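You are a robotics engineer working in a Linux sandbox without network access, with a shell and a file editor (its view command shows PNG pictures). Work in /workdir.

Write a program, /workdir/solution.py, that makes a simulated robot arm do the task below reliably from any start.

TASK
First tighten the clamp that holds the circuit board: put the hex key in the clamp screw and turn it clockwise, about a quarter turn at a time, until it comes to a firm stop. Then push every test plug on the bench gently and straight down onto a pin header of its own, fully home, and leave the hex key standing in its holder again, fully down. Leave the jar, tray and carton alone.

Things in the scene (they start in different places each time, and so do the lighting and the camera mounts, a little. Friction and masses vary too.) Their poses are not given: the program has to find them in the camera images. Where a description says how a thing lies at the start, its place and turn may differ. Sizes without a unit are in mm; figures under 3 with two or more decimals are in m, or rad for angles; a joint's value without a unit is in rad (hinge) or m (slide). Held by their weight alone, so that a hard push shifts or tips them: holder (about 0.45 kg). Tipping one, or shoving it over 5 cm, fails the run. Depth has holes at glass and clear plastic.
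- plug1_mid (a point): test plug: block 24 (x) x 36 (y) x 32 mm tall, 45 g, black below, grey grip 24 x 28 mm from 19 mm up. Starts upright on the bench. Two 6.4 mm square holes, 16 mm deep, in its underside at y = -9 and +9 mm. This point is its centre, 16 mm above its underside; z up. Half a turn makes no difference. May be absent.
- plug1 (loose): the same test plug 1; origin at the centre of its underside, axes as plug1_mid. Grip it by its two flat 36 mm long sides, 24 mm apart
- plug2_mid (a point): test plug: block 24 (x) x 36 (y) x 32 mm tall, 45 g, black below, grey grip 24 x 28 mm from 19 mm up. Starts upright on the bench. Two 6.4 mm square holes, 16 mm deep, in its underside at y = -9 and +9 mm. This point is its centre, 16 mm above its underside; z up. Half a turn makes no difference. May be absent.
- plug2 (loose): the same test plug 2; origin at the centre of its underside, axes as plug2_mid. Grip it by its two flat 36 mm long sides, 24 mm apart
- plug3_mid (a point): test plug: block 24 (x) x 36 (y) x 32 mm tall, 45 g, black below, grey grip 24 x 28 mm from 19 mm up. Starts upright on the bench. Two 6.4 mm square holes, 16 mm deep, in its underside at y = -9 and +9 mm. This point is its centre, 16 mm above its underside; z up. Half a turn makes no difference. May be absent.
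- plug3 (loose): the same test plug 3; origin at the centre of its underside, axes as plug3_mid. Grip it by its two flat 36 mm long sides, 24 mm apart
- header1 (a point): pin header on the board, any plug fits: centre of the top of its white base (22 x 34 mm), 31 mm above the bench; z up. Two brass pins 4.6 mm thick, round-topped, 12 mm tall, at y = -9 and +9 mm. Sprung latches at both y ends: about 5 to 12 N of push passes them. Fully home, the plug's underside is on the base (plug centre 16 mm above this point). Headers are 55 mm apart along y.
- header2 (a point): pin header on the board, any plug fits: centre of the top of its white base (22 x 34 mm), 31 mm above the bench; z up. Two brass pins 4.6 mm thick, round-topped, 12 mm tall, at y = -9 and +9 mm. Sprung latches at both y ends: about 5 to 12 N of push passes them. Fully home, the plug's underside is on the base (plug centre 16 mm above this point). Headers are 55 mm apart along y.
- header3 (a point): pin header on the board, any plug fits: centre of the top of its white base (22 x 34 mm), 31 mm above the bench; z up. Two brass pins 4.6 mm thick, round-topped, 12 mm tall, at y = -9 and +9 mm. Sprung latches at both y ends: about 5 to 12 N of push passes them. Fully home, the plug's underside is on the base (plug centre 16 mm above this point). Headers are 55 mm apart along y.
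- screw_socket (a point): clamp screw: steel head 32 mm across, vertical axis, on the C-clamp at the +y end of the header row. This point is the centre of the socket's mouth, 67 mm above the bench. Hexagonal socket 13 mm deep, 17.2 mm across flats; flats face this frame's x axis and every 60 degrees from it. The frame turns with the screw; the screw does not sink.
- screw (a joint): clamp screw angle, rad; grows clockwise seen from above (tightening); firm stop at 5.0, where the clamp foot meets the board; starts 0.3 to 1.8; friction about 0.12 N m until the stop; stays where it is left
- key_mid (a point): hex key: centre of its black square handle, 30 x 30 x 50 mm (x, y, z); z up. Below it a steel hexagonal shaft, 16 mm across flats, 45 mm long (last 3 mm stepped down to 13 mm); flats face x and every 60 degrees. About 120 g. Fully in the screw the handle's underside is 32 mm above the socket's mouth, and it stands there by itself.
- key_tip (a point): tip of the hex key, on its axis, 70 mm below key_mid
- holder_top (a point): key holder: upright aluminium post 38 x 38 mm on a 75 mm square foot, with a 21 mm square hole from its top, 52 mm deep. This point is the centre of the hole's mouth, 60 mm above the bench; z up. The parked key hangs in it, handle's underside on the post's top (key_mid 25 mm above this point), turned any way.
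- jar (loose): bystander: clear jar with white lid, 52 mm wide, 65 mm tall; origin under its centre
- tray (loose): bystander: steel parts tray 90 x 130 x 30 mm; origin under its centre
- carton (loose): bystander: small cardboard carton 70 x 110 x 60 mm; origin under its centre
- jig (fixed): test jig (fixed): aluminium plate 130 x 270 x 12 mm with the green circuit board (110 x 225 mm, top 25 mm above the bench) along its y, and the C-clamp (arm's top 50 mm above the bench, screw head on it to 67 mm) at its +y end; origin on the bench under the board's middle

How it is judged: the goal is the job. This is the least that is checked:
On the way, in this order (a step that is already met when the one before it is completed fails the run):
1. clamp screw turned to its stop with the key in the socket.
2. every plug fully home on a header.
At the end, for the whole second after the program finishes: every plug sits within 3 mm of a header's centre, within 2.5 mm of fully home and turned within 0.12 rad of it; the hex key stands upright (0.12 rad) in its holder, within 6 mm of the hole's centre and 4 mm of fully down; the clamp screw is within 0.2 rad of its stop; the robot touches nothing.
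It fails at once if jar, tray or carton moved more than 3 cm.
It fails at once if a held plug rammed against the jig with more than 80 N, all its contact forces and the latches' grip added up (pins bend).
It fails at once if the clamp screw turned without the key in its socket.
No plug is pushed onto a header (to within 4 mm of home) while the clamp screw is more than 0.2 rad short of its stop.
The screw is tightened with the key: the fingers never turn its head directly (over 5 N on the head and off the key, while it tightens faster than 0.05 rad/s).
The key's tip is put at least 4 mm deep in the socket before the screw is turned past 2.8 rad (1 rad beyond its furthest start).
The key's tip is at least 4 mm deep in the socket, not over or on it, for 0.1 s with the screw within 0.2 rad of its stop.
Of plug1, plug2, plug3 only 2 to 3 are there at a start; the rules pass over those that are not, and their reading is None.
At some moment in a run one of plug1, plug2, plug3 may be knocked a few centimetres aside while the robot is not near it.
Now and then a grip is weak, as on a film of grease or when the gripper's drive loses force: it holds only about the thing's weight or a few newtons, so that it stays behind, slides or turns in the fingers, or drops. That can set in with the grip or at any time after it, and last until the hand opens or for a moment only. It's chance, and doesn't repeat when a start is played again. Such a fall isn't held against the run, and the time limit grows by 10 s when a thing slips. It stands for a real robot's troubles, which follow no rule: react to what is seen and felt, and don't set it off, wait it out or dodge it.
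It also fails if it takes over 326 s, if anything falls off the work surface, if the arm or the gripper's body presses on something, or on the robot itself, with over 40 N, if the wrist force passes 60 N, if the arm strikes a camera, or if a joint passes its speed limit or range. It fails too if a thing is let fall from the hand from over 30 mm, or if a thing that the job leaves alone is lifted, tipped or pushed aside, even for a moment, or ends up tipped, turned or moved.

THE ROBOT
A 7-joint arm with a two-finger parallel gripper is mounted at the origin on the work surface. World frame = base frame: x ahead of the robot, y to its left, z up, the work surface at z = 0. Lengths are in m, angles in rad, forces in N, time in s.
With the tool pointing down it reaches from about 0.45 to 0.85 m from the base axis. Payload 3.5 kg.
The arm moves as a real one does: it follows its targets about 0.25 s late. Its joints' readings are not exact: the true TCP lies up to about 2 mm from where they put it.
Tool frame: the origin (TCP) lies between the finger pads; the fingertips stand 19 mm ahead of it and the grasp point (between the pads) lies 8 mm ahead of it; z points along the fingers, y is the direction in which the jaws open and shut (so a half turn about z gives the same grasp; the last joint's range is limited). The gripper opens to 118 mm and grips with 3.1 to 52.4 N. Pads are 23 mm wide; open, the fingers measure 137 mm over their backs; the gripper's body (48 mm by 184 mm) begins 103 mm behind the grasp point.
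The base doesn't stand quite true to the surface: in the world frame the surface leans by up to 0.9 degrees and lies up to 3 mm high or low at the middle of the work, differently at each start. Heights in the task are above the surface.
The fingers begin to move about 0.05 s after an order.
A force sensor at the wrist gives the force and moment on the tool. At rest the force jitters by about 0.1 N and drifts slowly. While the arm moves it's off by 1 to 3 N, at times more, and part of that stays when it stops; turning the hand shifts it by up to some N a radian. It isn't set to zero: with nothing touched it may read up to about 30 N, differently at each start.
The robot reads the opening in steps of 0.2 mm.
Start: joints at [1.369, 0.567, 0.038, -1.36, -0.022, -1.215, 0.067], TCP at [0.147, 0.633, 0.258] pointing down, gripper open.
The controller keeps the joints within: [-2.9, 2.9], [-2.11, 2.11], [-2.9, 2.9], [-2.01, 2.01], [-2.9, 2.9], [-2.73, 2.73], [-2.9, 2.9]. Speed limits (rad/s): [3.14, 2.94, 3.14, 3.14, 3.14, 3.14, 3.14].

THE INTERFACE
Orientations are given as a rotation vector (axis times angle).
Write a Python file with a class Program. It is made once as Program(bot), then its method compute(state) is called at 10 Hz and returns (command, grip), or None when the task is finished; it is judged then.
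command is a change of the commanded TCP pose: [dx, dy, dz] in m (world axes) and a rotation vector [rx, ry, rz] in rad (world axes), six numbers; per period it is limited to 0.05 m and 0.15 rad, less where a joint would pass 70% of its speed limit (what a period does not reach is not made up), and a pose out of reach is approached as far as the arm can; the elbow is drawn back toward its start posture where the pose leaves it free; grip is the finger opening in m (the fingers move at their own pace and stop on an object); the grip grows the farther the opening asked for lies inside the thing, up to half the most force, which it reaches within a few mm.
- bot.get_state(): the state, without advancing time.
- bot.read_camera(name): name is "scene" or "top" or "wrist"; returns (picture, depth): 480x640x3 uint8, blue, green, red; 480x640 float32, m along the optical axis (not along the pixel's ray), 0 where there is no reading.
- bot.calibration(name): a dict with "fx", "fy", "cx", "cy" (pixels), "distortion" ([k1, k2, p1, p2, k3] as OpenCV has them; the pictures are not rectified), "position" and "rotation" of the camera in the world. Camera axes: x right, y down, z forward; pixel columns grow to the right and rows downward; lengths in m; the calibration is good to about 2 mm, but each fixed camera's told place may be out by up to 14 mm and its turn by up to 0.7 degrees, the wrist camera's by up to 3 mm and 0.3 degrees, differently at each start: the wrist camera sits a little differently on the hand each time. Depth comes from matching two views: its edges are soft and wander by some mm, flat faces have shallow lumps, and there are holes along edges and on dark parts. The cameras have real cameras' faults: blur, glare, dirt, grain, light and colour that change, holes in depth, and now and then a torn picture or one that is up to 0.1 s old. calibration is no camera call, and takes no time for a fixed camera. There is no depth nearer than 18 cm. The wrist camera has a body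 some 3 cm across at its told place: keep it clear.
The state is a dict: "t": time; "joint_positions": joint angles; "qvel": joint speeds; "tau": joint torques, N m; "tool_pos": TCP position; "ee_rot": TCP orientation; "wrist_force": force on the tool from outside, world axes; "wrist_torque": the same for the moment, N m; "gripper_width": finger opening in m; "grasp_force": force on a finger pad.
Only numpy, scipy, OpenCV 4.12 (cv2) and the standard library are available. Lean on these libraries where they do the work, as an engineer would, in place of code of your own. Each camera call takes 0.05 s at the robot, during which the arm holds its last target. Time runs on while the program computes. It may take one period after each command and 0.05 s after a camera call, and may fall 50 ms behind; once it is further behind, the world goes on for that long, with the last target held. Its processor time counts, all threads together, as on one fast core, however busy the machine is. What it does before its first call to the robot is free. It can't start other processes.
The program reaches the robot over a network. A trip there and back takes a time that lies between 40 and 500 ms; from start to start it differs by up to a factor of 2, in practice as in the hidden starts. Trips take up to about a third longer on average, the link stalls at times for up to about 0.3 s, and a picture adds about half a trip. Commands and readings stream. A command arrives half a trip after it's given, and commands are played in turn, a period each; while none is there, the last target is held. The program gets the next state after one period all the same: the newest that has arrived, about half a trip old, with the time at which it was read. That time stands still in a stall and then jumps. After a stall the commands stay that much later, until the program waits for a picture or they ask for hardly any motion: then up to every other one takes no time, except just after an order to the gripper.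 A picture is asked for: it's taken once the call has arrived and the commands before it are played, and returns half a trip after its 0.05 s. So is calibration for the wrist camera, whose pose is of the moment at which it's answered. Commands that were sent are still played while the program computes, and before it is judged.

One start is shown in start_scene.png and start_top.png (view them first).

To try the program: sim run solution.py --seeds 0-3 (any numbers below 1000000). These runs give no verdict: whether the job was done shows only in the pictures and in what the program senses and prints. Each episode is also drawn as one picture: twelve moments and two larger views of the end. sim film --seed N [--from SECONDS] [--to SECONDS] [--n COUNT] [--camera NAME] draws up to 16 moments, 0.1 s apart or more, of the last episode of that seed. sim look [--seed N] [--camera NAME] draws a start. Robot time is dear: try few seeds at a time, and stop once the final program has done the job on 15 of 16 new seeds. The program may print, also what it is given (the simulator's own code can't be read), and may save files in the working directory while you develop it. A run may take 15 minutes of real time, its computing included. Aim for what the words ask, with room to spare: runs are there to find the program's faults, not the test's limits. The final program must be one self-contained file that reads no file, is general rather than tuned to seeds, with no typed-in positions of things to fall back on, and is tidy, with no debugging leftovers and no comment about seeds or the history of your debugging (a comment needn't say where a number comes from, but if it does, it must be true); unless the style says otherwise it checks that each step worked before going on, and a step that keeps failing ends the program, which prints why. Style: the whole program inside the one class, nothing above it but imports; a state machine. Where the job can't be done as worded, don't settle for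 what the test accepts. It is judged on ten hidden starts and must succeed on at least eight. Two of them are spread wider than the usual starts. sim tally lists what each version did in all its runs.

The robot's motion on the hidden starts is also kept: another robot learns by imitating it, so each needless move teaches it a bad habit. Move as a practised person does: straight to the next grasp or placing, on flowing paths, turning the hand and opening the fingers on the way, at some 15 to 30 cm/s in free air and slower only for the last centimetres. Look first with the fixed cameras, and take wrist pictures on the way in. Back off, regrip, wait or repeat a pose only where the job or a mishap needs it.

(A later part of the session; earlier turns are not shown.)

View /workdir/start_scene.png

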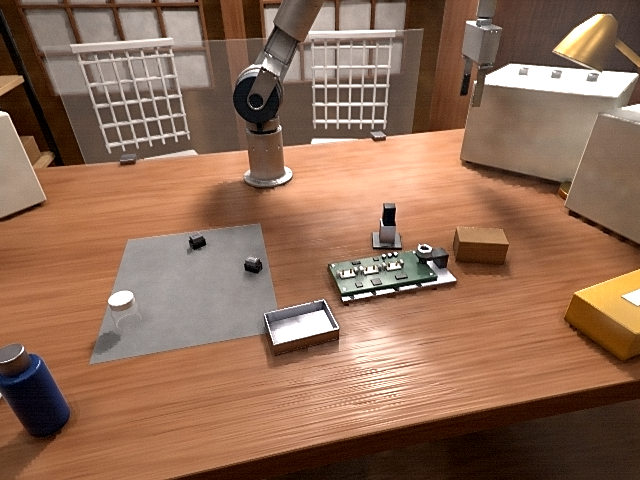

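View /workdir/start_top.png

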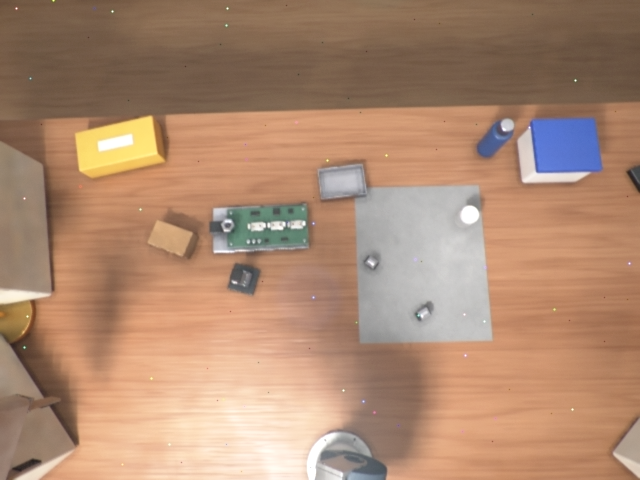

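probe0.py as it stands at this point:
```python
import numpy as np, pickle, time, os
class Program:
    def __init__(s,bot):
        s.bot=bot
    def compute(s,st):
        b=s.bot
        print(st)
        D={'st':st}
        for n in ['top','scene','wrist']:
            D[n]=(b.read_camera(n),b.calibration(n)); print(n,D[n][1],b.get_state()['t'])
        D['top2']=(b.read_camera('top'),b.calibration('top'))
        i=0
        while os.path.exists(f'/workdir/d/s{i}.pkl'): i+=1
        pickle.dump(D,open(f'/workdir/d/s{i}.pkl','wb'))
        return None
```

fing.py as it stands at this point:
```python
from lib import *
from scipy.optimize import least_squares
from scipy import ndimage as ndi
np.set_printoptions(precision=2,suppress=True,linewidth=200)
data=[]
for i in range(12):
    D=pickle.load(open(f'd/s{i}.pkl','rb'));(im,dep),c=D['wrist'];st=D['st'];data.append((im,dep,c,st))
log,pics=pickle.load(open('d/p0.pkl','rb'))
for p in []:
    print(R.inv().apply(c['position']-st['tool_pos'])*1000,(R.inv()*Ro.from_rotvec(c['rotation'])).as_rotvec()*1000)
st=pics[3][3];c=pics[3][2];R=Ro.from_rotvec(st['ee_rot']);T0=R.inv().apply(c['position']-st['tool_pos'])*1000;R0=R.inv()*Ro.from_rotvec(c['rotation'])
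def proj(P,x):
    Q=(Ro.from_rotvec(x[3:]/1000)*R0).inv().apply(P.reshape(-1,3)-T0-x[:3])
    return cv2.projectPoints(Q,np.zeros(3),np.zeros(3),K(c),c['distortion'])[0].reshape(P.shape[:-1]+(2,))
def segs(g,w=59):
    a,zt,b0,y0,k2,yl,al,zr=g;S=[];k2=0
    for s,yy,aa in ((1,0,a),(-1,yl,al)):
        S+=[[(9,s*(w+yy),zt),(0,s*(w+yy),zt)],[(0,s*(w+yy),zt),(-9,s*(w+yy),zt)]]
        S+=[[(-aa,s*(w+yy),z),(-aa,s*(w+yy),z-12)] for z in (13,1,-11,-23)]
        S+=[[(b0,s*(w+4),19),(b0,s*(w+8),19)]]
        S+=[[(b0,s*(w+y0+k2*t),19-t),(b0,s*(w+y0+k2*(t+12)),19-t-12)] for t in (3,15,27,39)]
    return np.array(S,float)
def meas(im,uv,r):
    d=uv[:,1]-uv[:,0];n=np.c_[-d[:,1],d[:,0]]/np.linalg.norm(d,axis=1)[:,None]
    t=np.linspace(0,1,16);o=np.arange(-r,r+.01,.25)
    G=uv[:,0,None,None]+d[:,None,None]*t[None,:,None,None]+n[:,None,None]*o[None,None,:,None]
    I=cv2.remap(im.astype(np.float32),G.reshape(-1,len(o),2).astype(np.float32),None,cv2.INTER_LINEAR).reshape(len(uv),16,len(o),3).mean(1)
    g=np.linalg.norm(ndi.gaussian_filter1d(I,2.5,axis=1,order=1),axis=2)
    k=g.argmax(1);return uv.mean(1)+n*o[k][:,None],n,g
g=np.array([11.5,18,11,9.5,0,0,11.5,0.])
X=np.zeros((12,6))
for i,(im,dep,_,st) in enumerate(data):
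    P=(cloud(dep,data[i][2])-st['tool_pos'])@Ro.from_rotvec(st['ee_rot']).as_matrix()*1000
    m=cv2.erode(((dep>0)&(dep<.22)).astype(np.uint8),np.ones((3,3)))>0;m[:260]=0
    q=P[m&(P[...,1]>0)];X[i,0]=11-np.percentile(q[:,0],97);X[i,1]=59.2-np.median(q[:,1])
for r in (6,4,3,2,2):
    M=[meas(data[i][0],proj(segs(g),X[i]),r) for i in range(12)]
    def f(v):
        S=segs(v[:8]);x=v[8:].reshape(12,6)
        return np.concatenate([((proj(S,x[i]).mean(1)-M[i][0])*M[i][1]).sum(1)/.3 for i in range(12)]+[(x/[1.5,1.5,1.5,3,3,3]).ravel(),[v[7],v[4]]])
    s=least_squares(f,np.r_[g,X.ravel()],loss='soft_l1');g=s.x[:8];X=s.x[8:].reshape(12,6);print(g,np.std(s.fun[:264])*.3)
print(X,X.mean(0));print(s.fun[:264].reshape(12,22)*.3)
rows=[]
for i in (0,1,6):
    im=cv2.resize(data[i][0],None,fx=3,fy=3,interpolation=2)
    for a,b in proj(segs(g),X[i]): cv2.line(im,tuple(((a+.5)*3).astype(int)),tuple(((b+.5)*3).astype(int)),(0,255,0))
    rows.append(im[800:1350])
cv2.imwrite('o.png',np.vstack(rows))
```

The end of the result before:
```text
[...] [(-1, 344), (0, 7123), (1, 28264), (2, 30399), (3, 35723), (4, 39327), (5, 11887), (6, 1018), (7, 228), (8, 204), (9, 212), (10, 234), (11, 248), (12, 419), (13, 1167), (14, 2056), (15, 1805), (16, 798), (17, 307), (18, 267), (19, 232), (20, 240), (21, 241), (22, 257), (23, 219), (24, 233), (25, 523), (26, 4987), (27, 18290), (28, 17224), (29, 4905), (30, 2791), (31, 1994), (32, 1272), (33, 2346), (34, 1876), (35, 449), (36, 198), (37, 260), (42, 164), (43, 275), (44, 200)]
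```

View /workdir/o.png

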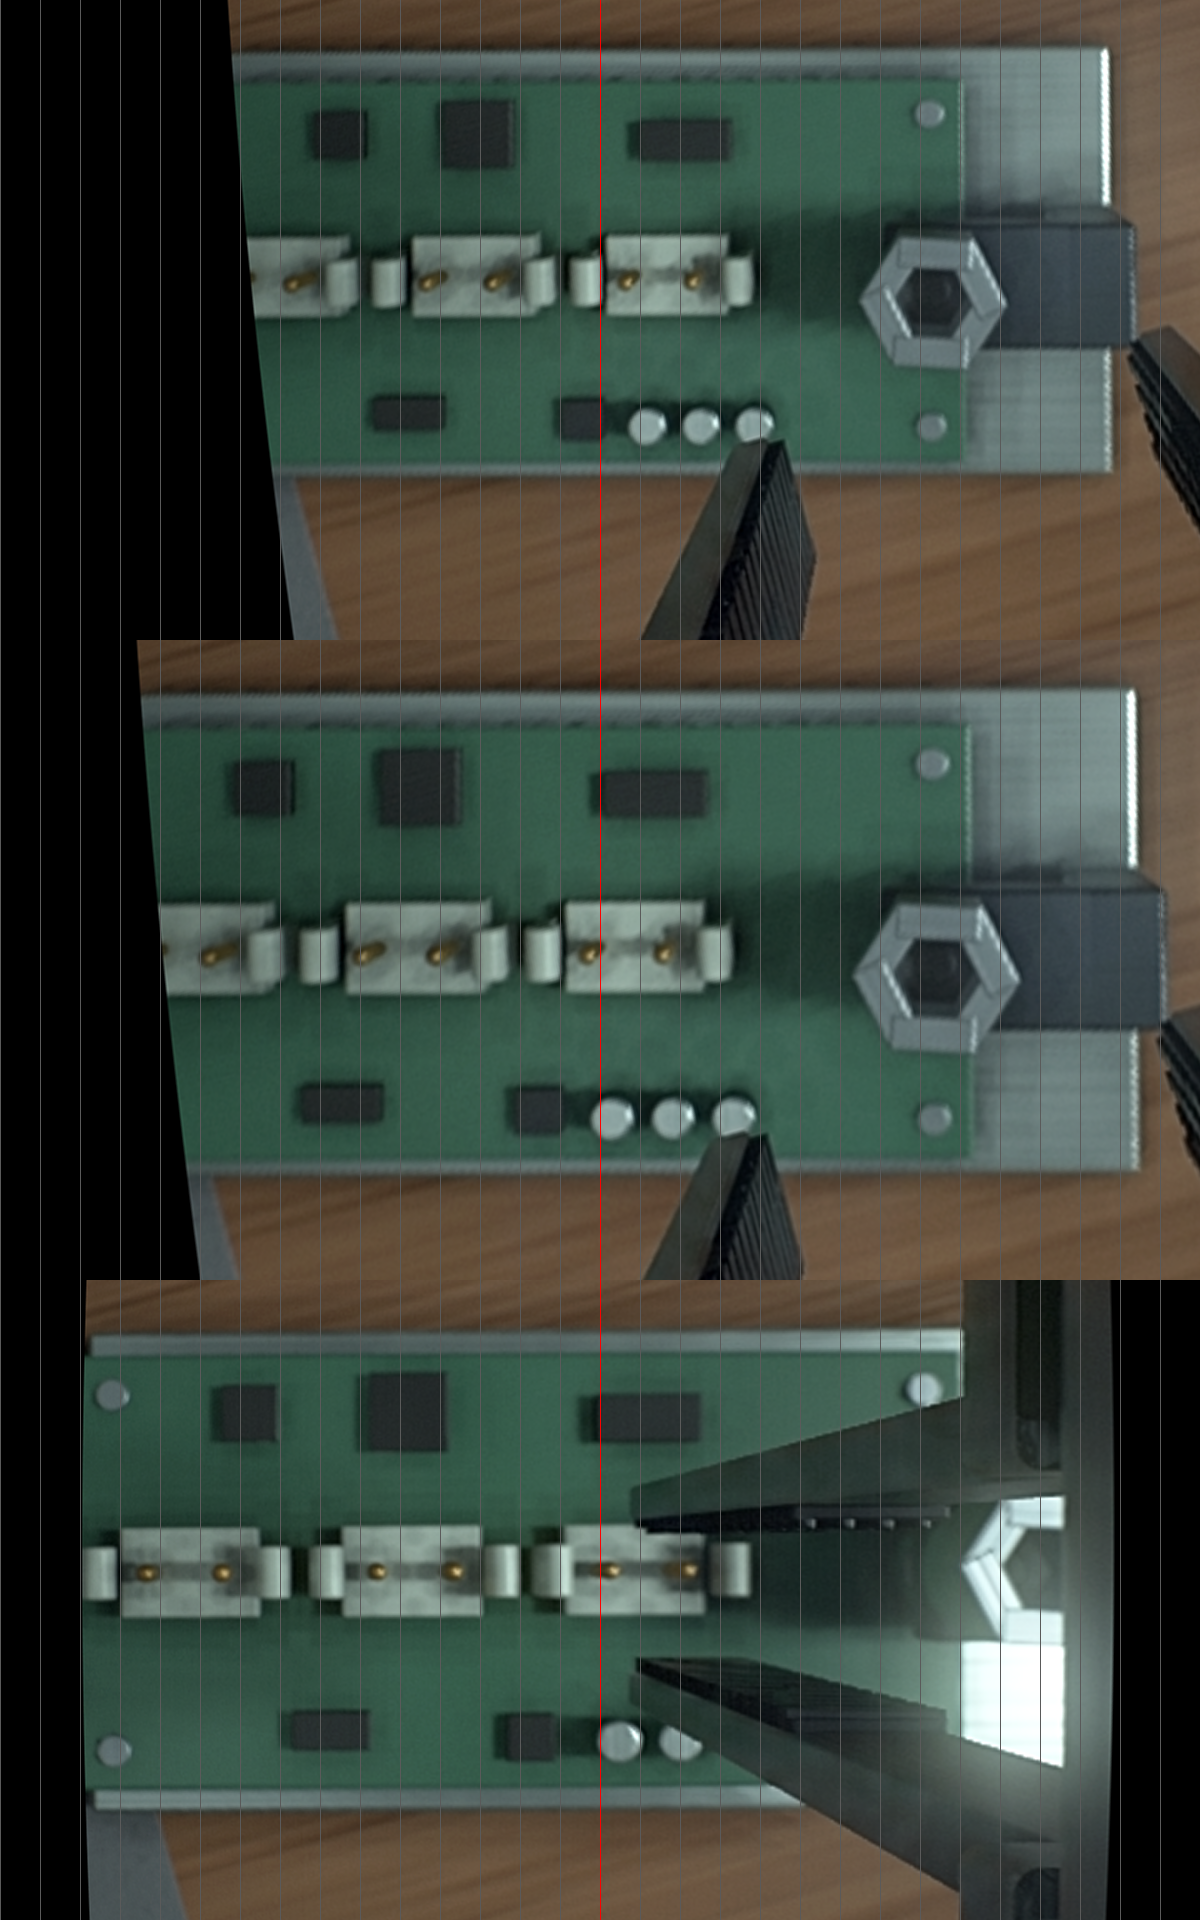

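```bash
cd /workdir; sed -i 's/S=\[\];k2=0/S=[]/; s/\[v\[7\],v\[4\]\]/[v[7]]/' fing.py; python3 fing.py | sed -n 5,20p
cat > solution.py <<'E'
from types import SimpleNamespace

import cv2
import numpy as np
from scipy import ndimage
from scipy.optimize import least_squares
from scipy.spatial.transform import Rotation


class Program:
    """Tightens the board clamp with the hex key, parks the key and seats the test plugs.

    A state machine: each state is a generator that yields one command per period and
    returns the next state. Lengths are in mm, in a frame whose z is normal to the bench.
    A hand pose is [x, y, z, yaw, lean about x, lean about y].
    """

    KEY_TOP, HOLDER_TOP, SOCKET_TOP = 110.0, 60.0, 67.0
    BOARD_TOP, HEADER_TOP, PIN_TOP, PLUG_TOP = 25.0, 31.0, 43.0, 32.0
    HEADER_Y, SCREW_Y = (-80.0, -25.0, 30.0), 105.0
    KEY_GRIP, PLUG_GRIP = 99.0, 30.0

    def __init__(self, bot):
        self.bot = bot
        self.state = bot.get_state()
        self.bench = Rotation.identity()
        self.opening = 118.0
        self.lenses = {}
        self.machine = self.run()

    def compute(self, state):
        self.state = state
        command = next(self.machine, None)
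        return None if command is None else (command, self.opening / 1000)

    def run(self):
        state = self.survey
        while state:
            state = yield from state()

    # ---------------------------------------------------------------- states

    def survey(self):
        top = self.picture("top")
        self.key = self.find_shape(top, self.KEY_TOP, self.box(30, 30), (560, 0), (300, 700), [0, 0.5, 1.0], 2.5, 9)
        self.jig = self.find_jig(top)
        self.plugs = self.find_plugs(top)
        print('survey', self.key, self.jig, self.plugs)
        self.calibrate_mount()
        self.sent = self.tool()
        self.pose = np.r_[self.sent[0], self.heading(self.sent[1].as_matrix()[:, 0]), 0, 0]
        self.bias = np.zeros(3)
        yield self.command(self.pose)
        return self.fetch_key

    def fetch_key(self):
        yaw = self.heading(self.key.xy) + 0.5
        self.opening = 56
        yield from self.glide([self.over(self.key.xy - 15 * self.unit(yaw), 160, yaw)])
        view = yield from self.look()
        self.level(view)
        key = self.find_shape(view, self.KEY_TOP, self.box(30, 30), self.key.xy, 45, np.arange(0, 90, 3) * np.pi / 180)
        print('key', key)
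        self.holder = key
        yaw = self.nearest(key.yaw, np.pi / 2, yaw)
        z = key.floor + self.KEY_GRIP
        yield from self.glide([self.over(key.xy, z + 38, yaw), self.over(key.xy, z, yaw)], [150, 90])
        yield from self.close()
        yield from self.glide([self.over(key.xy, z + 62, yaw)], 90)
        return self.seat_key

    def seat_key(self):
        guess = self.on_jig(self.SCREW_Y)
        yaw = self.heading(guess) + 0.8
        drop = self.KEY_GRIP - 15
        yield from self.glide([self.over(guess - 35 * self.unit(yaw), self.SOCKET_TOP + drop + 14, yaw)])
        view = yield from self.look()
        screw = self.find_shape(view, self.SOCKET_TOP, self.hexagon(32), guess, 40, np.arange(0, 60, 2) * np.pi / 180, hollow=self.hexagon(17.2))
        print('screw', screw)
        yaw = self.nearest(screw.yaw, np.pi / 6, yaw)
        z = screw.floor + self.SOCKET_TOP + drop
        yield from self.glide([self.over(screw.xy, z + 8, yaw), self.over(screw.xy, z + 1.5, yaw)], [100, 40])
        yield from self.look()
        for turn in (0, np.pi / 6):
            if turn:
                yield from self.glide([self.over(screw.xy, z - 1.5, yaw)], 40)
                yield from self.glide([self.over(screw.xy, z - 1.5, yaw - turn)], 40)
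                yield from self.settle()
            force = yield from self.press(z - 12, 8)
            print('press', force, z - self.tool()[0][2])
            if z - self.tool()[0][2] > 8:
                self.screw = screw
                return self.turn_screw
        yield from self.glide([self.pose + [0, 0, 30, 0, 0, 0]])
        return self.park_key

    def turn_screw(self):
        turned = 0
        for stroke in range(5):
            start = self.pose[3]
            rest = self.wrench()
            while start - self.pose[3] < np.pi / 2 and self.wrench()[5] - rest[5] < 0.45:
                step = 0.08 if turned < 2.8 else 0.035
                turned += step
                yield self.command(self.pose - [0, 0, 0, step, 0, 0])
            yield from self.settle()
            print('stroke', turned, self.wrench() - rest)
            if self.wrench()[5] - rest[5] > 0.45:
                break
            yield from self.open(54)
            yield from self.look()
            yield from self.glide([self.pose + [0, 0, 0, np.pi / 2, 0, 0]])
            yield from self.look()
            yield from self.close()
        while self.wrench()[5] - rest[5] > 0.25:
            yield self.command(self.pose + [0, 0, 0, 0.02, 0, 0])
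        yield from self.settle()
        yield from self.glide([self.pose + [0, 0, 30, 0, 0, 0]], 60)
        return self.park_key

    def park_key(self):
        yaw = self.pose[3]
        drop = self.KEY_GRIP - 15
        yield from self.glide([self.over(self.holder.xy - 35 * self.unit(yaw), self.HOLDER_TOP + drop + 20, yaw)])
        view = yield from self.look()
        holder = self.find_shape(view, self.HOLDER_TOP, self.box(38, 38), self.holder.xy, 30, np.arange(0, 90, 3) * np.pi / 180, hollow=self.box(21, 21))
        print('holder', holder)
        z = holder.floor + self.KEY_GRIP
        yield from self.glide([self.over(holder.xy, z + 53, yaw), self.over(holder.xy, z + 46, yaw)], [100, 40])
        yield from self.press(z + 40, 5)
        yield from self.glide([self.over(holder.xy, z + 2, yaw)], 50)
        yield from self.press(z - 2, 3)
        yield from self.open(56)
        yield from self.glide([self.pose + [0, 0, 45, 0, 0, 0]], 150)
        self.free = [2, 1, 0][-len(self.plugs):]
        return self.fetch_plug

    def fetch_plug(self):
        guess = self.plugs.pop()
        yaw = 0.6
        self.opening = 40
        yield from self.glide([self.over(guess, 140, yaw), self.over(guess - 15 * self.unit(yaw), 85, yaw)])
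        view = yield from self.look()
        plug = self.find_shape(view, self.PLUG_TOP, self.box(28, 24), guess, 45, np.arange(0, 180, 3) * np.pi / 180)
        print('plug', plug)
        yaw = self.nearest(plug.yaw, np.pi, 0.6)
        z = plug.floor + self.PLUG_GRIP
        yield from self.glide([self.over(plug.xy, z + 28, yaw), self.over(plug.xy, z, yaw)], [150, 80])
        yield from self.close()
        yield from self.glide([self.over(plug.xy, z + 55, yaw)], 150)
        return self.seat_plug

    def seat_plug(self):
        index = self.free.pop(0)
        guess = self.on_jig(self.HEADER_Y[index])
        yaw = self.jig.yaw
        yield from self.glide([self.over(guess - 35 * self.unit(yaw), self.PIN_TOP + self.PLUG_GRIP + 12, yaw)])
        view = yield from self.look()
        header = self.find_shape(view, self.HEADER_TOP, self.box(34, 22), guess, 24, yaw + np.arange(-6, 6.1, 1) * np.pi / 180, tolerance=2)
        print('header', header)
        z = header.floor + self.HEADER_TOP + self.PLUG_GRIP
        yield from self.glide([self.over(header.xy, z + 21, header.yaw), self.over(header.xy, z + 15, header.yaw)], [100, 40])
        yield from self.look()
        force = yield from self.press(z - 3, 20)
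        print('press', force, self.tool()[0][2] - z)
        yield from self.open(40)
        yield from self.glide([self.pose + [0, 0, 40, 0, 0, 0]], 150)
        yield from self.look()
        return self.fetch_plug if self.plugs else None

    # ---------------------------------------------------------------- motion

    def tool(self):
        back = self.bench.inv()
        return back.apply(self.state["tool_pos"] * 1000), back * Rotation.from_rotvec(self.state["ee_rot"])

    def wrench(self):
        return np.r_[self.state["wrist_force"], self.state["wrist_torque"]]

    @staticmethod
    def attitude(pose):
        return Rotation.from_rotvec([pose[4], pose[5], 0]) * Rotation.from_euler("xz", [np.pi, pose[3]])

    def over(self, xy, z, yaw):
        return np.array([xy[0], xy[1], z, yaw, 0, 0])

    def command(self, pose):
        self.pose = np.array(pose, float)
        position, attitude = self.bench.apply(self.pose[:3]), self.bench * self.attitude(self.pose)
        step = np.r_[(position - self.sent[0]) / 1000, (attitude * self.sent[1].inv()).as_rotvec()]
        self.sent = position, attitude
        return step

    def glide(self, poses, speeds=270):
        path = np.array([self.pose, *poses])
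        moves = np.diff(path, axis=0)
        times = np.maximum(np.linalg.norm(moves[:, :3], axis=1) / speeds, np.linalg.norm(moves[:, 3:], axis=1) / 1.2)
        clock = np.r_[0, np.cumsum(times + 1e-6)]
        path[:, 0], path[:, 1] = np.hypot(path[:, 0], path[:, 1]), np.arctan2(path[:, 1], path[:, 0])
        ticks = np.arange(-0.1, clock[-1] + 0.3, 0.1)
        samples = np.column_stack([np.convolve(np.interp(ticks, clock, axis), np.ones(3) / 3, "valid") for axis in path.T])
        for sample in samples:
            yield self.command(np.r_[sample[0] * self.unit(sample[1]), sample[2:]])

    def settle(self):
        for tick in range(20):
            yield self.command(self.pose)
            position, attitude = self.tool()
            near = np.linalg.norm(position - self.pose[:3]) < 2 and (attitude * self.attitude(self.pose).inv()).magnitude() < 0.02
            if tick >= 2 and near and np.abs(self.state["qvel"]).max() < 0.02:
                return

    def press(self, goal, limit):
        yield from self.settle()
        rest = self.wrench()
        for _ in range(150):
            z = self.tool()[0][2]
            force = self.wrench() - rest
            if z < goal + 0.5 or force[2] > limit:
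                break
            pose = self.pose.copy()
            pose[2] = max(goal, pose[2] - 0.5, min(z - 2, pose[2]))
            yield self.command(pose)
        yield from self.settle()
        return self.wrench() - rest

    def close(self):
        yield from self.settle()
        self.opening = 10
        for _ in range(20):
            yield self.command(self.pose)
            if self.state["grasp_force"] > 15:
                break
        yield self.command(self.pose)

    def open(self, width):
        self.opening = width
        for _ in range(20):
            yield self.command(self.pose)
            if self.state["gripper_width"] * 1000 > width - 6:
                break

    # ---------------------------------------------------------------- geometry

    @staticmethod
    def unit(angle):
        return np.array([np.cos(angle), np.sin(angle)])

    @staticmethod
    def heading(vector):
        return np.arctan2(vector[1], vector[0])

    @staticmethod
    def nearest(angle, period, wanted):
        return angle + period * np.round((wanted - angle) / period)

    @staticmethod
    def turned(points, angle):
        return Rotation.from_euler("z", angle).as_matrix()[:2, :2].dot(np.transpose(points)).T

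    @staticmethod
    def box(length, width):
        return np.array([[1, 1], [-1, 1], [-1, -1], [1, -1]]) * [length / 2, width / 2]

    def hexagon(self, across_flats):
        return self.unit(np.pi / 6 + np.arange(6) * np.pi / 3).T * across_flats / np.sqrt(3)

    def on_jig(self, along):
        return self.jig.xy + along * self.unit(self.jig.yaw)

    # ---------------------------------------------------------------- cameras

    def lens(self, name):
        if name not in self.lenses:
            told = self.bot.calibration(name)
            self.state = self.bot.get_state()
            matrix = np.array([[told["fx"], 0, told["cx"]], [0, told["fy"], told["cy"]], [0, 0, 1]])
            maps = cv2.initUndistortRectifyMap(matrix, np.asarray(told["distortion"]), None, matrix, (640, 480), cv2.CV_32FC1)
            rays = np.dstack([*np.meshgrid(np.arange(640), np.arange(480)), np.ones((480, 640))]) @ np.linalg.inv(matrix).T
            position, attitude = np.asarray(told["position"]) * 1000, Rotation.from_rotvec(told["rotation"])
            if name == "wrist":
                back = Rotation.from_rotvec(self.state["ee_rot"]).inv()
                position, attitude = back.apply(position - self.state["tool_pos"] * 1000), back * attitude
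            self.lenses[name] = SimpleNamespace(matrix=matrix, maps=maps, rays=rays.astype(np.float32), position=position, attitude=attitude)
        return self.lenses[name]

    def picture(self, name):
        lens = self.lens(name)
        image, depth = self.bot.read_camera(name)
        self.state = self.bot.get_state()
        return self.develop(name, image, depth)

    def develop(self, name, image, depth):
        lens = self.lens(name)
        view = SimpleNamespace(lens=lens, hand=self.tool())
        view.image = cv2.remap(image, *lens.maps, cv2.INTER_CUBIC).astype(np.float32)
        view.depth = cv2.remap(depth, *lens.maps, cv2.INTER_NEAREST) * 1000
        view.depth[view.depth == 0] = np.nan
        self.place(view, *(view.hand if name == "wrist" else (np.zeros(3), self.bench.inv())))
        return view

    def place(self, view, origin, axes):
        view.position = origin + axes.apply(view.lens.position)
        view.axes = (axes * view.lens.attitude).as_matrix()
        view.points = view.lens.rays * view.depth[..., None] @ view.axes.T.astype(np.float32) + view.position.astype(np.float32)
        sample = view.points[::6, ::6].reshape(-1, 3).astype(float)
        sample = sample[(np.abs(sample[:, 2]) < 45) & (sample[:, 0] > 0) & (sample[:, 0] < 900) & (np.abs(sample[:, 1]) < 800)]
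        terms = np.c_[sample[:, :2], np.ones(len(sample))]
        view.plane = np.array([0, 0, np.percentile(sample[:, 2], 25)])
        for band in (10, 6, 4, 2.5):
            flat = np.abs(terms @ view.plane - sample[:, 2]) < band
            view.plane = np.linalg.lstsq(terms[flat], sample[flat, 2], rcond=None)[0]
        view.height = (view.points @ np.r_[-view.plane[:2], 1] - view.plane[2]).astype(np.float32)

    def level(self, view):
        self.bench = self.bench * Rotation.from_rotvec([view.plane[1], -view.plane[0], 0])
        self.pose[:3] = self.bench.inv().apply(self.sent[0])
        view.hand = self.tool()
        self.place(view, *view.hand)

    def look(self):
        yield from self.settle()
        return self.picture("wrist")

    @staticmethod
    def project(view, points):
        pixels = (points - view.position) @ view.axes @ view.lens.matrix.T
        return pixels[..., :2] / pixels[..., 2:]

    def calibrate_mount(self):
        view = self.picture("wrist")
        lens = view.lens
        half = self.state["gripper_width"] * 500
        edges = []
        for side, pad, far in ((1, half, -11.0), (-1, half + 0.5, -10.4)):
            edges += [[(x, side * pad, 17.9), (x - 9, side * pad, 17.9)] for x in (9, 0)]
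            edges += [[(far, side * pad, z), (far, side * pad, z - 12)] for z in (13, 1, -11, -23)]
            edges += [[(10.2, side * (half + 4), 19), (10.2, side * (half + 8), 19)]]
            edges += [[(10.2, side * (half + 9.1 + 0.02 * t), 19 - t) for t in (s, s + 12)] for s in (3, 15, 27, 39)]
        edges = np.array(edges)

        def outline(error):
            axes = (Rotation.from_rotvec(error[3:] / 1000) * lens.attitude).as_matrix()
            return self.project(SimpleNamespace(lens=lens, position=lens.position + error[:3], axes=axes), edges)

        steps = np.arange(-4, 4.1, 0.8)
        starts = [[x, y, z, 0, 0, 0] for x in steps for y in steps for z in (-2, 0, 2)]
        error, share = self.fit_edges(view, outline, starts, [2, 2, 2, 3, 3, 3])
        print('mount', error, share)
        lens.position = lens.position + error[:3]
        lens.attitude = Rotation.from_rotvec(error[3:] / 1000) * lens.attitude

    # ---------------------------------------------------------------- finding things

    def edge_profiles(self, view, lines, offsets):
        along = lines[:, 1] - lines[:, 0]
        normals = np.c_[-along[:, 1], along[:, 0]] / np.linalg.norm(along, axis=1)[:, None]
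        spots = lines[:, :1] + along[:, None] * np.linspace(0, 1, 12)[:, None]
        grid = spots[:, :, None] + normals[:, None, None] * offsets[:, None]
        strips = cv2.remap(view.image, grid.reshape(-1, len(offsets), 2).astype(np.float32), None, cv2.INTER_LINEAR, borderMode=cv2.BORDER_REPLICATE)
        profiles = strips.reshape(len(lines), 12, len(offsets), 3).mean(axis=1)
        return normals, np.linalg.norm(ndimage.gaussian_filter1d(profiles, 3, axis=1, order=1, mode="nearest"), axis=2)

    def fit_edges(self, view, outline, starts, spread):
        starts = np.array(starts, float)
        centre = starts.mean(axis=0)
        lines = outline(centre)
        offsets = np.arange(-16, 16.1, 0.25)
        normals, slopes = self.edge_profiles(view, lines, offsets)
        slopes = np.sqrt(slopes)
        rates = np.array([((outline(centre + step) - lines).mean(axis=1) * normals).sum(axis=1) for step in np.diag(np.array(spread) / 10)])
        shifts = (starts - centre) / spread * 10 @ rates
        scores = slopes[np.arange(len(lines)), np.clip(np.round((shifts + 16) * 4).astype(int), 0, len(offsets) - 1)].sum(axis=1)
        best = starts[np.argmax(scores)]
        for reach in (2.5, 1.5):
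            lines = outline(best)
            offsets = np.arange(-reach, reach + 0.1, 0.25)
            normals, slopes = self.edge_profiles(view, lines, np.arange(-reach - 2, reach + 2.1, 0.25))
            slopes = slopes[:, 8:-8]
            found = lines.mean(axis=1) + normals * offsets[slopes.argmax(axis=1), None]
            weights = np.sqrt(np.minimum(slopes.max(axis=1) / np.median(slopes.max(axis=1)), 1.5)) / 0.4

            def misses(x):
                return ((outline(x).mean(axis=1) - found) * normals).sum(axis=1)

            best = least_squares(lambda x: np.r_[misses(x) * weights, (x - centre) / spread], best, loss="soft_l1", x_scale=spread, max_nfev=8).x
        return best, np.mean(np.abs(misses(best)) < 0.7)

    def height_map(self, view, level, centre, reach, cell):
        reach = np.broadcast_to(reach, 2)
        xs, ys = (centre[i] + cell * np.arange(-int(reach[i] / cell), int(reach[i] / cell) + 1) for i in (0, 1))
        x, y = np.meshgrid(xs, ys)
        pixels = self.project(view, np.dstack([x, y, level + view.plane[0] * x + view.plane[1] * y + view.plane[2]]))
        return xs, ys, cv2.remap(view.height, pixels.astype(np.float32), None, cv2.INTER_NEAREST, borderValue=np.nan)

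    def find_shape(self, view, level, outline, guess, reach, yaws, cell=0.6, tolerance=3.5, hollow=None):
        rim = max(3.0, 3 * cell)
        half = int((np.linalg.norm(outline, axis=1).max() + rim) / cell) + 1
        xs, ys, height = self.height_map(view, level, guess, np.add(reach, half * cell), cell)
        evidence = np.select([np.isnan(height), height < level - tolerance, height < level + tolerance], [-0.3, -1, 1], -0.3).astype(np.float32)
        best = SimpleNamespace(score=-np.inf)
        for yaw in yaws:
            face = np.zeros((2 * half + 1,) * 2, np.uint8)
            corners = [np.round((self.turned(ring, yaw) / cell + half) * 16).astype(np.int32) for ring in (outline, hollow) if ring is not None]
            cv2.fillPoly(face, corners, 1, shift=4)
            around = (cv2.distanceTransform(1 - face, cv2.DIST_L2, 3) <= rim / cell) & (face == 0)
            template = (face / face.sum() - around / around.sum()).astype(np.float32) / 2
            _, score, _, (i, j) = cv2.minMaxLoc(cv2.matchTemplate(evidence, template, cv2.TM_CCORR))
            if score > best.score:
                best = SimpleNamespace(score=score, xy=np.array([xs[i + half], ys[j + half]]), yaw=yaw)
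        best.floor = view.plane @ np.r_[best.xy, 1]
        return best

    def find_jig(self, view):
        board = self.box(225, 110)
        jig = self.find_shape(view, self.BOARD_TOP + 2, board, (580, 0), (250, 450), np.radians(np.arange(0, 180, 6)), 6, 9)
        jig = self.find_shape(view, self.BOARD_TOP + 2, board, jig.xy, 12, jig.yaw + np.radians(np.arange(-5, 6)), 2, 9)
        ends = [np.nanmedian(self.height_map(view, 55, jig.xy + side * self.SCREW_Y * self.unit(jig.yaw), 8, 2)[2]) for side in (1, -1)]
        jig.yaw = self.nearest(jig.yaw + np.pi * np.argmax(ends), 2 * np.pi, np.pi / 2)
        return jig

    def find_plugs(self, view):
        xs, ys, height = self.height_map(view, self.PLUG_TOP, (520, 0), (340, 620), 2.5)
        spots = np.dstack(np.meshgrid(xs, ys))
        local = np.abs(self.turned((spots - self.on_jig(20)).reshape(-1, 2), -self.jig.yaw)).reshape(spots.shape)
        raised = (np.nan_to_num(height) > 17) & ((local[..., 0] > 138) | (local[..., 1] > 62))
        disc = cv2.getStructuringElement(cv2.MORPH_ELLIPSE, (5, 5))
        labels, count = ndimage.label(ndimage.binary_opening(ndimage.binary_fill_holes(raised) & (raised | np.isnan(height)), disc))
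        plugs = []
        for index, window in enumerate(ndimage.find_objects(labels), 1):
            blob = labels[window] == index
            if 300 < blob.sum() * 2.5 ** 2 < 2200 and 26 < np.nanpercentile(height[window][blob], 85) < 44:
                plugs.append(spots[window][blob].mean(axis=0))
        return plugs
E
cat > mkdev.py <<'E'
import sys
tag=sys.argv[1]; extra=open(sys.argv[2]).read() if len(sys.argv)>2 else ''
s=open('solution.py').read().replace('class Program:','class Base:')
s+='''
import pickle,os,traceback
np.set_printoptions(precision=2,suppress=True,linewidth=200)
class Logged(Base):
    def __init__(s,bot):
        s.L=[];s.V=[];s.name=''
        super().__init__(bot)
    def develop(s,name,image,depth):
        v=super().develop(name,image,depth)
        s.V.append(dict(name=name,image=image,depth=depth,state=s.state,bench=s.bench,pos=v.lens.position,att=v.lens.attitude,where=s.where(),
            me={k:(x.copy() if isinstance(x,(np.ndarray,list)) else SimpleNamespace(**vars(x)) if isinstance(x,SimpleNamespace) else x) for k,x in vars(s).items() if k not in ('L','V','bot','machine','lenses','view') and not callable(x)}))
        return v
    def where(s):
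        return '/'.join(f.name for f in traceback.extract_stack()[:-2] if hasattr(Base,f.name) and f.name not in ('compute','run','picture','develop'))
    def command(s,pose):
        s.name=s.where(); return super().command(pose)
    def compute(s,st):
        try: r=super().compute(st)
        except Exception:
            print(traceback.format_exc()); r=None
        if hasattr(s,'pose'): s.L.append((s.state,s.pose.copy(),s.tool()[0],s.opening,s.name))
        if r is None:
            i=0
            while True:
                try: f=open(f'/workdir/d/TAG_{i}.pkl','xb');break
                except FileExistsError: i+=1
            print('LOG',f.name)
            pickle.dump((s.L,s.V,{k:(l.matrix,) for k,l in s.lenses.items()}),f);f.close()
        return r
'''.replace('TAG',tag)
s+=extra or '\nclass Program(Logged): pass\n'
open('dev.py','w').write(s)
E
cat > off.py <<'E'
import pickle,numpy as np,cv2,glob,time
from types import SimpleNamespace
from scipy.spatial.transform import Rotation
import solution
np.set_printoptions(precision=2,suppress=True,linewidth=200)
D0=pickle.load(open('d/s0.pkl','rb'))
class Bot:
    def __init__(s,D): s.D=D
    def get_state(s): return s.D['st']
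    def calibration(s,n): return s.D[n][1]
    def read_camera(s,n): return s.D[n][0]
def load(tag): return pickle.load(open(f'd/{tag}.pkl','rb'))
_P=solution.Program(Bot(D0));_L={n:_P.lens(n) for n in ('top','wrist','scene')}
def view(v):
    P=solution.Program(Bot(D0));P.__dict__.update(v['me'])
    l=SimpleNamespace(**vars(_L[v['name']]));l.position=v['pos'];l.attitude=v['att'];P.lenses={v['name']:l};P.bench=v['bench'];P.state=v['state']
    return P,P.develop(v['name'],v['image'],v['depth'])
def grid(ims,n,fn='o.png'):
    ims=list(ims)+[ims[0]*0]*(-len(ims)%n)
    cv2.imwrite(fn,np.vstack([np.hstack(ims[i:i+n]) for i in range(0,len(ims),n)]))
if __name__=='__main__':
    for i in range(12):
        P=solution.Program(Bot(pickle.load(open(f'd/s{i}.pkl','rb'))));t=time.process_time();next(P.survey());print(time.process_time()-t)
E
python3 off.py
```

```text
[10.98 17.82 10.4   8.82  0.02  0.48 10.38 -0.  ] 0.1561713098208326
[[ 0.99 -1.23  0.84 -2.52  0.89  4.1 ]
 [-1.32 -0.37 -2.16 -1.7   0.42  3.77]
 [-0.72 -0.57  1.25 -1.85  0.12  1.48]
 [ 1.47 -0.63 -0.54  1.49  0.75 -1.06]
 [-0.01  1.16  0.42 -3.33  3.37  0.27]
 [-2.4  -0.85 -1.15  1.2  -2.07 -0.37]
 [-0.42 -0.84  2.15  0.01  0.39  3.84]
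 [-0.48  0.62  0.86 -0.65  0.31  3.78]
 [ 0.2   0.73  0.6   1.2  -0.27 -1.48]
 [-0.27 -1.28  0.87  0.97 -2.17  1.63]
 [ 0.99  1.08 -1.47 -3.84  0.25  1.63]
 [ 1.79 -0.72 -1.08  2.98 -0.29  0.95]] [-0.01 -0.24  0.05 -0.5   0.14  1.55]
[[ 0.08 -0.17  0.3   0.31  0.33  0.36  0.   -0.19 -0.18 -0.17 -0.16  0.03 -0.23 -0.26 -0.26 -0.26 -0.26 -0.08  0.21  0.21  0.22  0.47]
 [-0.04 -0.04 -0.02 -0.02 -0.02  0.23  0.03  0.   -0.01 -0.02 -0.03  0.54 -0.21 -0.01 -0.01 -0.02 -0.02  0.18 -0.02 -0.02 -0.01  0.  ]
 [-0.01 -0.01 -0.02 -0.04  0.18  0.15  0.02  0.   -0.02 -0.06 -0.1   0.09 -0.4   0.03  0.01 -0.01 -0.03 -0.05  0.03  0.03  0.02  0.02]
survey namespace(score=0.5440837144851685, xy=array([405., 460.]), yaw=1.0, floor=np.float64(9.849311442511073)) namespace(score=0.8018235564231873, xy=array([644,  44]), yaw=np.float64(1.2566370614359172), floor=np.float64(4.770573789559222)) [array([ 300.62, -365.38]), array([ 645.61, -283.19])]
mount [ 0.95 -1.3   1.68 -2.73  0.05  4.03] 1.0
0.3459839840000001
survey namespace(score=0.6098297834396362, xy=array([380. , 412.5]), yaw=0.5, floor=np.float64(-9.530183665725643)) namespace(score=0.722274899482727, xy=array([524,  92]), yaw=np.float64(1.2915436464758037), floor=np.float64(-10.825909901957942)) [array([ 466.27, -342.61]), array([ 542.01, -251.1 ]), array([ 476.57, -220.56])]
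mount [-1.35 -0.36 -2.18 -1.34  0.23  3.52] 1.0
0.3453286819999999
survey namespace(score=0.5720242261886597, xy=array([475. , 247.5]), yaw=0, floor=np.float64(8.512109504746686)) namespace(score=0.7802832722663879, xy=array([634,  28]), yaw=np.float64(1.6231562043547265), floor=np.float64(11.233692292314204)) [array([ 556.72, -184.13]), array([462.33, -35.11])]
mount [-0.65 -0.54  1.99 -1.8  -0.9   1.8 ] 1.0
0.3583885370000002
survey namespace(score=0.6019883155822754, xy=array([465., 325.]), yaw=1.0, floor=np.float64(12.27195181244393)) namespace(score=0.7371865510940552, xy=array([606, 102]), yaw=np.float64(1.361356816555577), floor=np.float64(10.524333326700383)) [array([ 515.96, -331.18]), array([ 379.11, -222.34])]
mount [ 1.5  -0.7   0.3   1.53 -0.09 -1.3 ] 1.0
0.37084051299999965
survey namespace(score=0.6702817678451538, xy=array([472.5, 372.5]), yaw=0, floor=np.float64(-8.218622535142012)) namespace(score=0.7587788701057434, xy=array([612,  70]), yaw=np.float64(1.8500490071139892), floor=np.float64(-13.172232111584128)) [array([ 515.3 , -377.14]), array([ 611.13, -104.98])]
mount [ 0.45  1.28  1.28 -2.3  -0.06 -0.19] 0.8636363636363636
0.5173187210000001
survey namespace(score=0.6401456594467163, xy=array([385. , 347.5]), yaw=1.0, floor=np.float64(-4.0891118477463415)) namespace(score=0.686813473701477, xy=array([660,  94]), yaw=np.float64(1.413716694115407), floor=np.float64(-7.923129985596212)) [array([ 465.82, -214.36]), array([471.36, -81.54])]
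mount [-2.49 -0.9  -0.32  0.98 -2.17 -0.52] 1.0
0.5696288350000001
survey namespace(score=0.6035786867141724, xy=array([502.5, 445. ]), yaw=0.5, floor=np.float64(3.291212261974115)) namespace(score=0.785211980342865, xy=array([638,  10]), yaw=np.float64(1.4835298641951802), floor=np.float64(4.651875353976689)) [array([ 432.23, -352.39]), array([ 529.02, -208.5 ])]
mount [-0.43 -1.1   2.17 -0.83 -0.01  2.63] 1.0
0.512993399
survey namespace(score=0.5447778701782227, xy=array([452.5, 265. ]), yaw=0.5, floor=np.float64(0.5944548179988391)) namespace(score=0.7891912460327148, xy=array([590, 164]), yaw=np.float64(1.413716694115407), floor=np.float64(1.4988825689072058)) [array([ 333.47, -346.58]), array([621.2, -79.1])]
mount [-0.66  0.68  1.51 -0.16  0.74  3.62] 1.0
0.5114797310000005
survey namespace(score=0.5563367009162903, xy=array([395., 345.]), yaw=1.0, floor=np.float64(2.6646520478079254)) namespace(score=0.8155839443206787, xy=array([506, 118]), yaw=np.float64(1.7278759594743864), floor=np.float64(2.5382250404327005)) [array([ 476.04, -221.56]), array([ 568.96, -184.62])]
mount [ 0.1   0.73  0.5   1.02 -0.03 -1.36] 1.0
0.5803658480000005
survey namespace(score=0.558302640914917, xy=array([492.5, 330. ]), yaw=0.5, floor=np.float64(-3.0120565902147765)) namespace(score=0.8041048645973206, xy=array([494,  -2]), yaw=np.float64(1.7453292519943295), floor=np.float64(-0.8336199088111376)) [array([ 454.35, -263.53]), array([ 505.19, -186.69]), array([ 662.91, -155.62])]
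mount [-0.38 -1.43  1.5   0.61 -1.94  1.15] 1.0
0.5712075559999992
survey namespace(score=0.5285330414772034, xy=array([392.5, 330. ]), yaw=0, floor=np.float64(7.485133274191752)) namespace(score=0.7984990477561951, xy=array([524, 170]), yaw=np.float64(1.361356816555577), floor=np.float64(3.380870494779499)) [array([ 486.97, -201.41]), array([ 564.37, -109.61]), array([411.65, -92.01])]
mount [ 0.99  1.2  -1.45 -3.12 -0.11  1.84] 1.0
0.7320305110000005
survey namespace(score=0.5751221179962158, xy=array([470. , 412.5]), yaw=0, floor=np.float64(-3.54803491188564)) namespace(score=0.7922257781028748, xy=array([512, 162]), yaw=np.float64(1.2915436464758037), floor=np.float64(-2.164542547321971)) [array([ 342.5 , -241.25]), array([ 542.32, -226.56])]
mount [ 1.59 -0.92 -0.37  2.24  0.17  0.44] 1.0
0.6729896270000006
```

```bash
cd /workdir; sed -i 's/17\.9)/17.8)/g; s/(10\.2, side/(10.4, side/g; s/half + 9\.1 +/half + 8.8 +/' solution.py; python3 mkdev.py a; time sim run dev.py --seeds 1-2
```

```text
seed 1: ran (167.06 s, 0.53 s of it while the program computed)
  peaks (forces smoothed over 0.04 s; joint_speed as a share of its limit): {'wrist_N': 32.48, 'joint_speed': 0.34}
  printed:
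    survey namespace(score=0.5869385600090027, xy=array([467.5, 372.5]), yaw=1.0, floor=np.float64(-8.03077120773114)) namespace(score=0.7700400352478027, xy=array([614,  70]), yaw=np.float64(1.8500490071139895), floor=np.float64(-13.092475137799013)) [array([ 515.51, -378.15]), array([ 612.48, -103.58])]
    mount [ 0.33  1.29  0.55 -2.53  1.01 -0.01] 0.8181818181818182
    key namespace(score=0.657980740070343, xy=array([476.5, 353.9]), yaw=np.float64(1.5184364492350666), floor=np.float64(8.310640960441694))
    screw namespace(score=0.7718250751495361, xy=array([593.46, 148.73]), yaw=np.float64(0.2792526803190927), floor=np.float64(8.130110558138954))
    press [-2.13  0.18 12.53  0.13  0.56  0.02] 4.033851700383792
    press [ 0.3  -0.55  0.19 -0.02 -0.02 -0.01] 11.982013750994838
    stroke 1.6000000000000003 [-2.91  2.53 19.77  0.47  0.54  0.18]
    stroke 3.1850000000000027 [-6.46 -2.02 11.79 -0.67  1.41  0.16]
    stroke 4.760000000000009 [-1.66 -1.07 10.43 -0.35  0.07  0.29]
    stroke 6.335000000000015 [-1.63 -0.69 10.42 -0.33  0.12  0.06]
    stroke 7.9100000000000215 [-3.61 -2.19 12.16 -0.69  0.56  0.22]
    holder namespace(score=0.6801669597625732, xy=array([475.3, 353.9]), yaw=np.float64(1.5184364492350666), floor=np.float64(8.479046983397716))
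    plug namespace(score=0.7097089290618896, xy=array([ 619.68, -121.58]), yaw=np.float64(2.775073510670984), floor=np.float64(7.056434317966907))
    header namespace(score=0.5763492584228516, xy=array([616.09,  67.57]), yaw=np.float64(1.8151424220741028), floor=np.float64(7.495328031304857))
    press [-2.71 -0.24 17.37  0.02  0.69  0.02] 11.081200684065848
    plug namespace(score=0.7034265995025635, xy=array([ 484.31, -339.15]), yaw=np.float64(1.4660765716752369), floor=np.float64(6.732398269933435))
    header namespace(score=0.5780059099197388, xy=array([630.65,  14.7 ]), yaw=np.float64(1.884955592153876), floor=np.float64(7.483952890795666))
    press [-3.87  0.77 18.17  0.21  0.9  -0.  ] 11.377072222668104
    LOG /workdir/d/a_0.pkl
seed 2: stopped at 94.22 s: the force at the wrist passed 60 N (94.22 s, 0.38 s of it while the program computed)
  peaks (forces smoothed over 0.04 s; joint_speed as a share of its limit): {'wrist_N': 62.08, 'joint_speed': 0.34}
  printed:
    survey namespace(score=0.6812101602554321, xy=array([467.5, 322.5]), yaw=1.0, floor=np.float64(12.302362171798777)) namespace(score=0.8041062355041504, xy=array([604, 102]), yaw=np.float64(1.361356816555577), floor=np.float64(10.42915205287143)) [array([ 514.9 , -330.68]), array([ 380.96, -222.74])]
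    mount [ 1.36 -0.69 -0.48  1.12  0.92 -1.04] 1.0
    key namespace(score=0.7790723443031311, xy=array([455.5, 323.1]), yaw=np.float64(1.0471975511965976), floor=np.float64(-2.8819940343875015))
    screw namespace(score=0.7596981525421143, xy=array([617.43, 197.51]), yaw=np.float64(0.3141592653589793), floor=np.float64(-2.7767047466675514))
    press [ 0.17  0.36  0.04 -0.01 -0.    0.02] 11.935947066122282
    stroke 1.6000000000000003 [-0.68 -0.03  0.02  0.12 -0.25  0.05]
    stroke 3.1850000000000027 [-0.73  0.19  0.12  0.11 -0.24  0.05]
    stroke 4.760000000000009 [-0.51 -0.26  0.11  0.13 -0.26  0.04]
    stroke 6.335000000000015 [-0.59 -0.19  0.06  0.11 -0.24  0.07]
    stroke 7.9100000000000215 [-0.17 -0.11 -0.16  0.11 -0.24  0.04]
    holder namespace(score=0.1853390336036682, xy=array([457.3, 323.1]), yaw=np.float64(1.3089969389957472), floor=np.float64(-2.6889383513405316))
seed 1 drawn, picture: /workdir/pics/film_15_1.png
seed 2 drawn, picture: /workdir/pics/film_15_2.png
2 run

real	4m31.014s
user	0m0.049s
sys	0m0.012s
```

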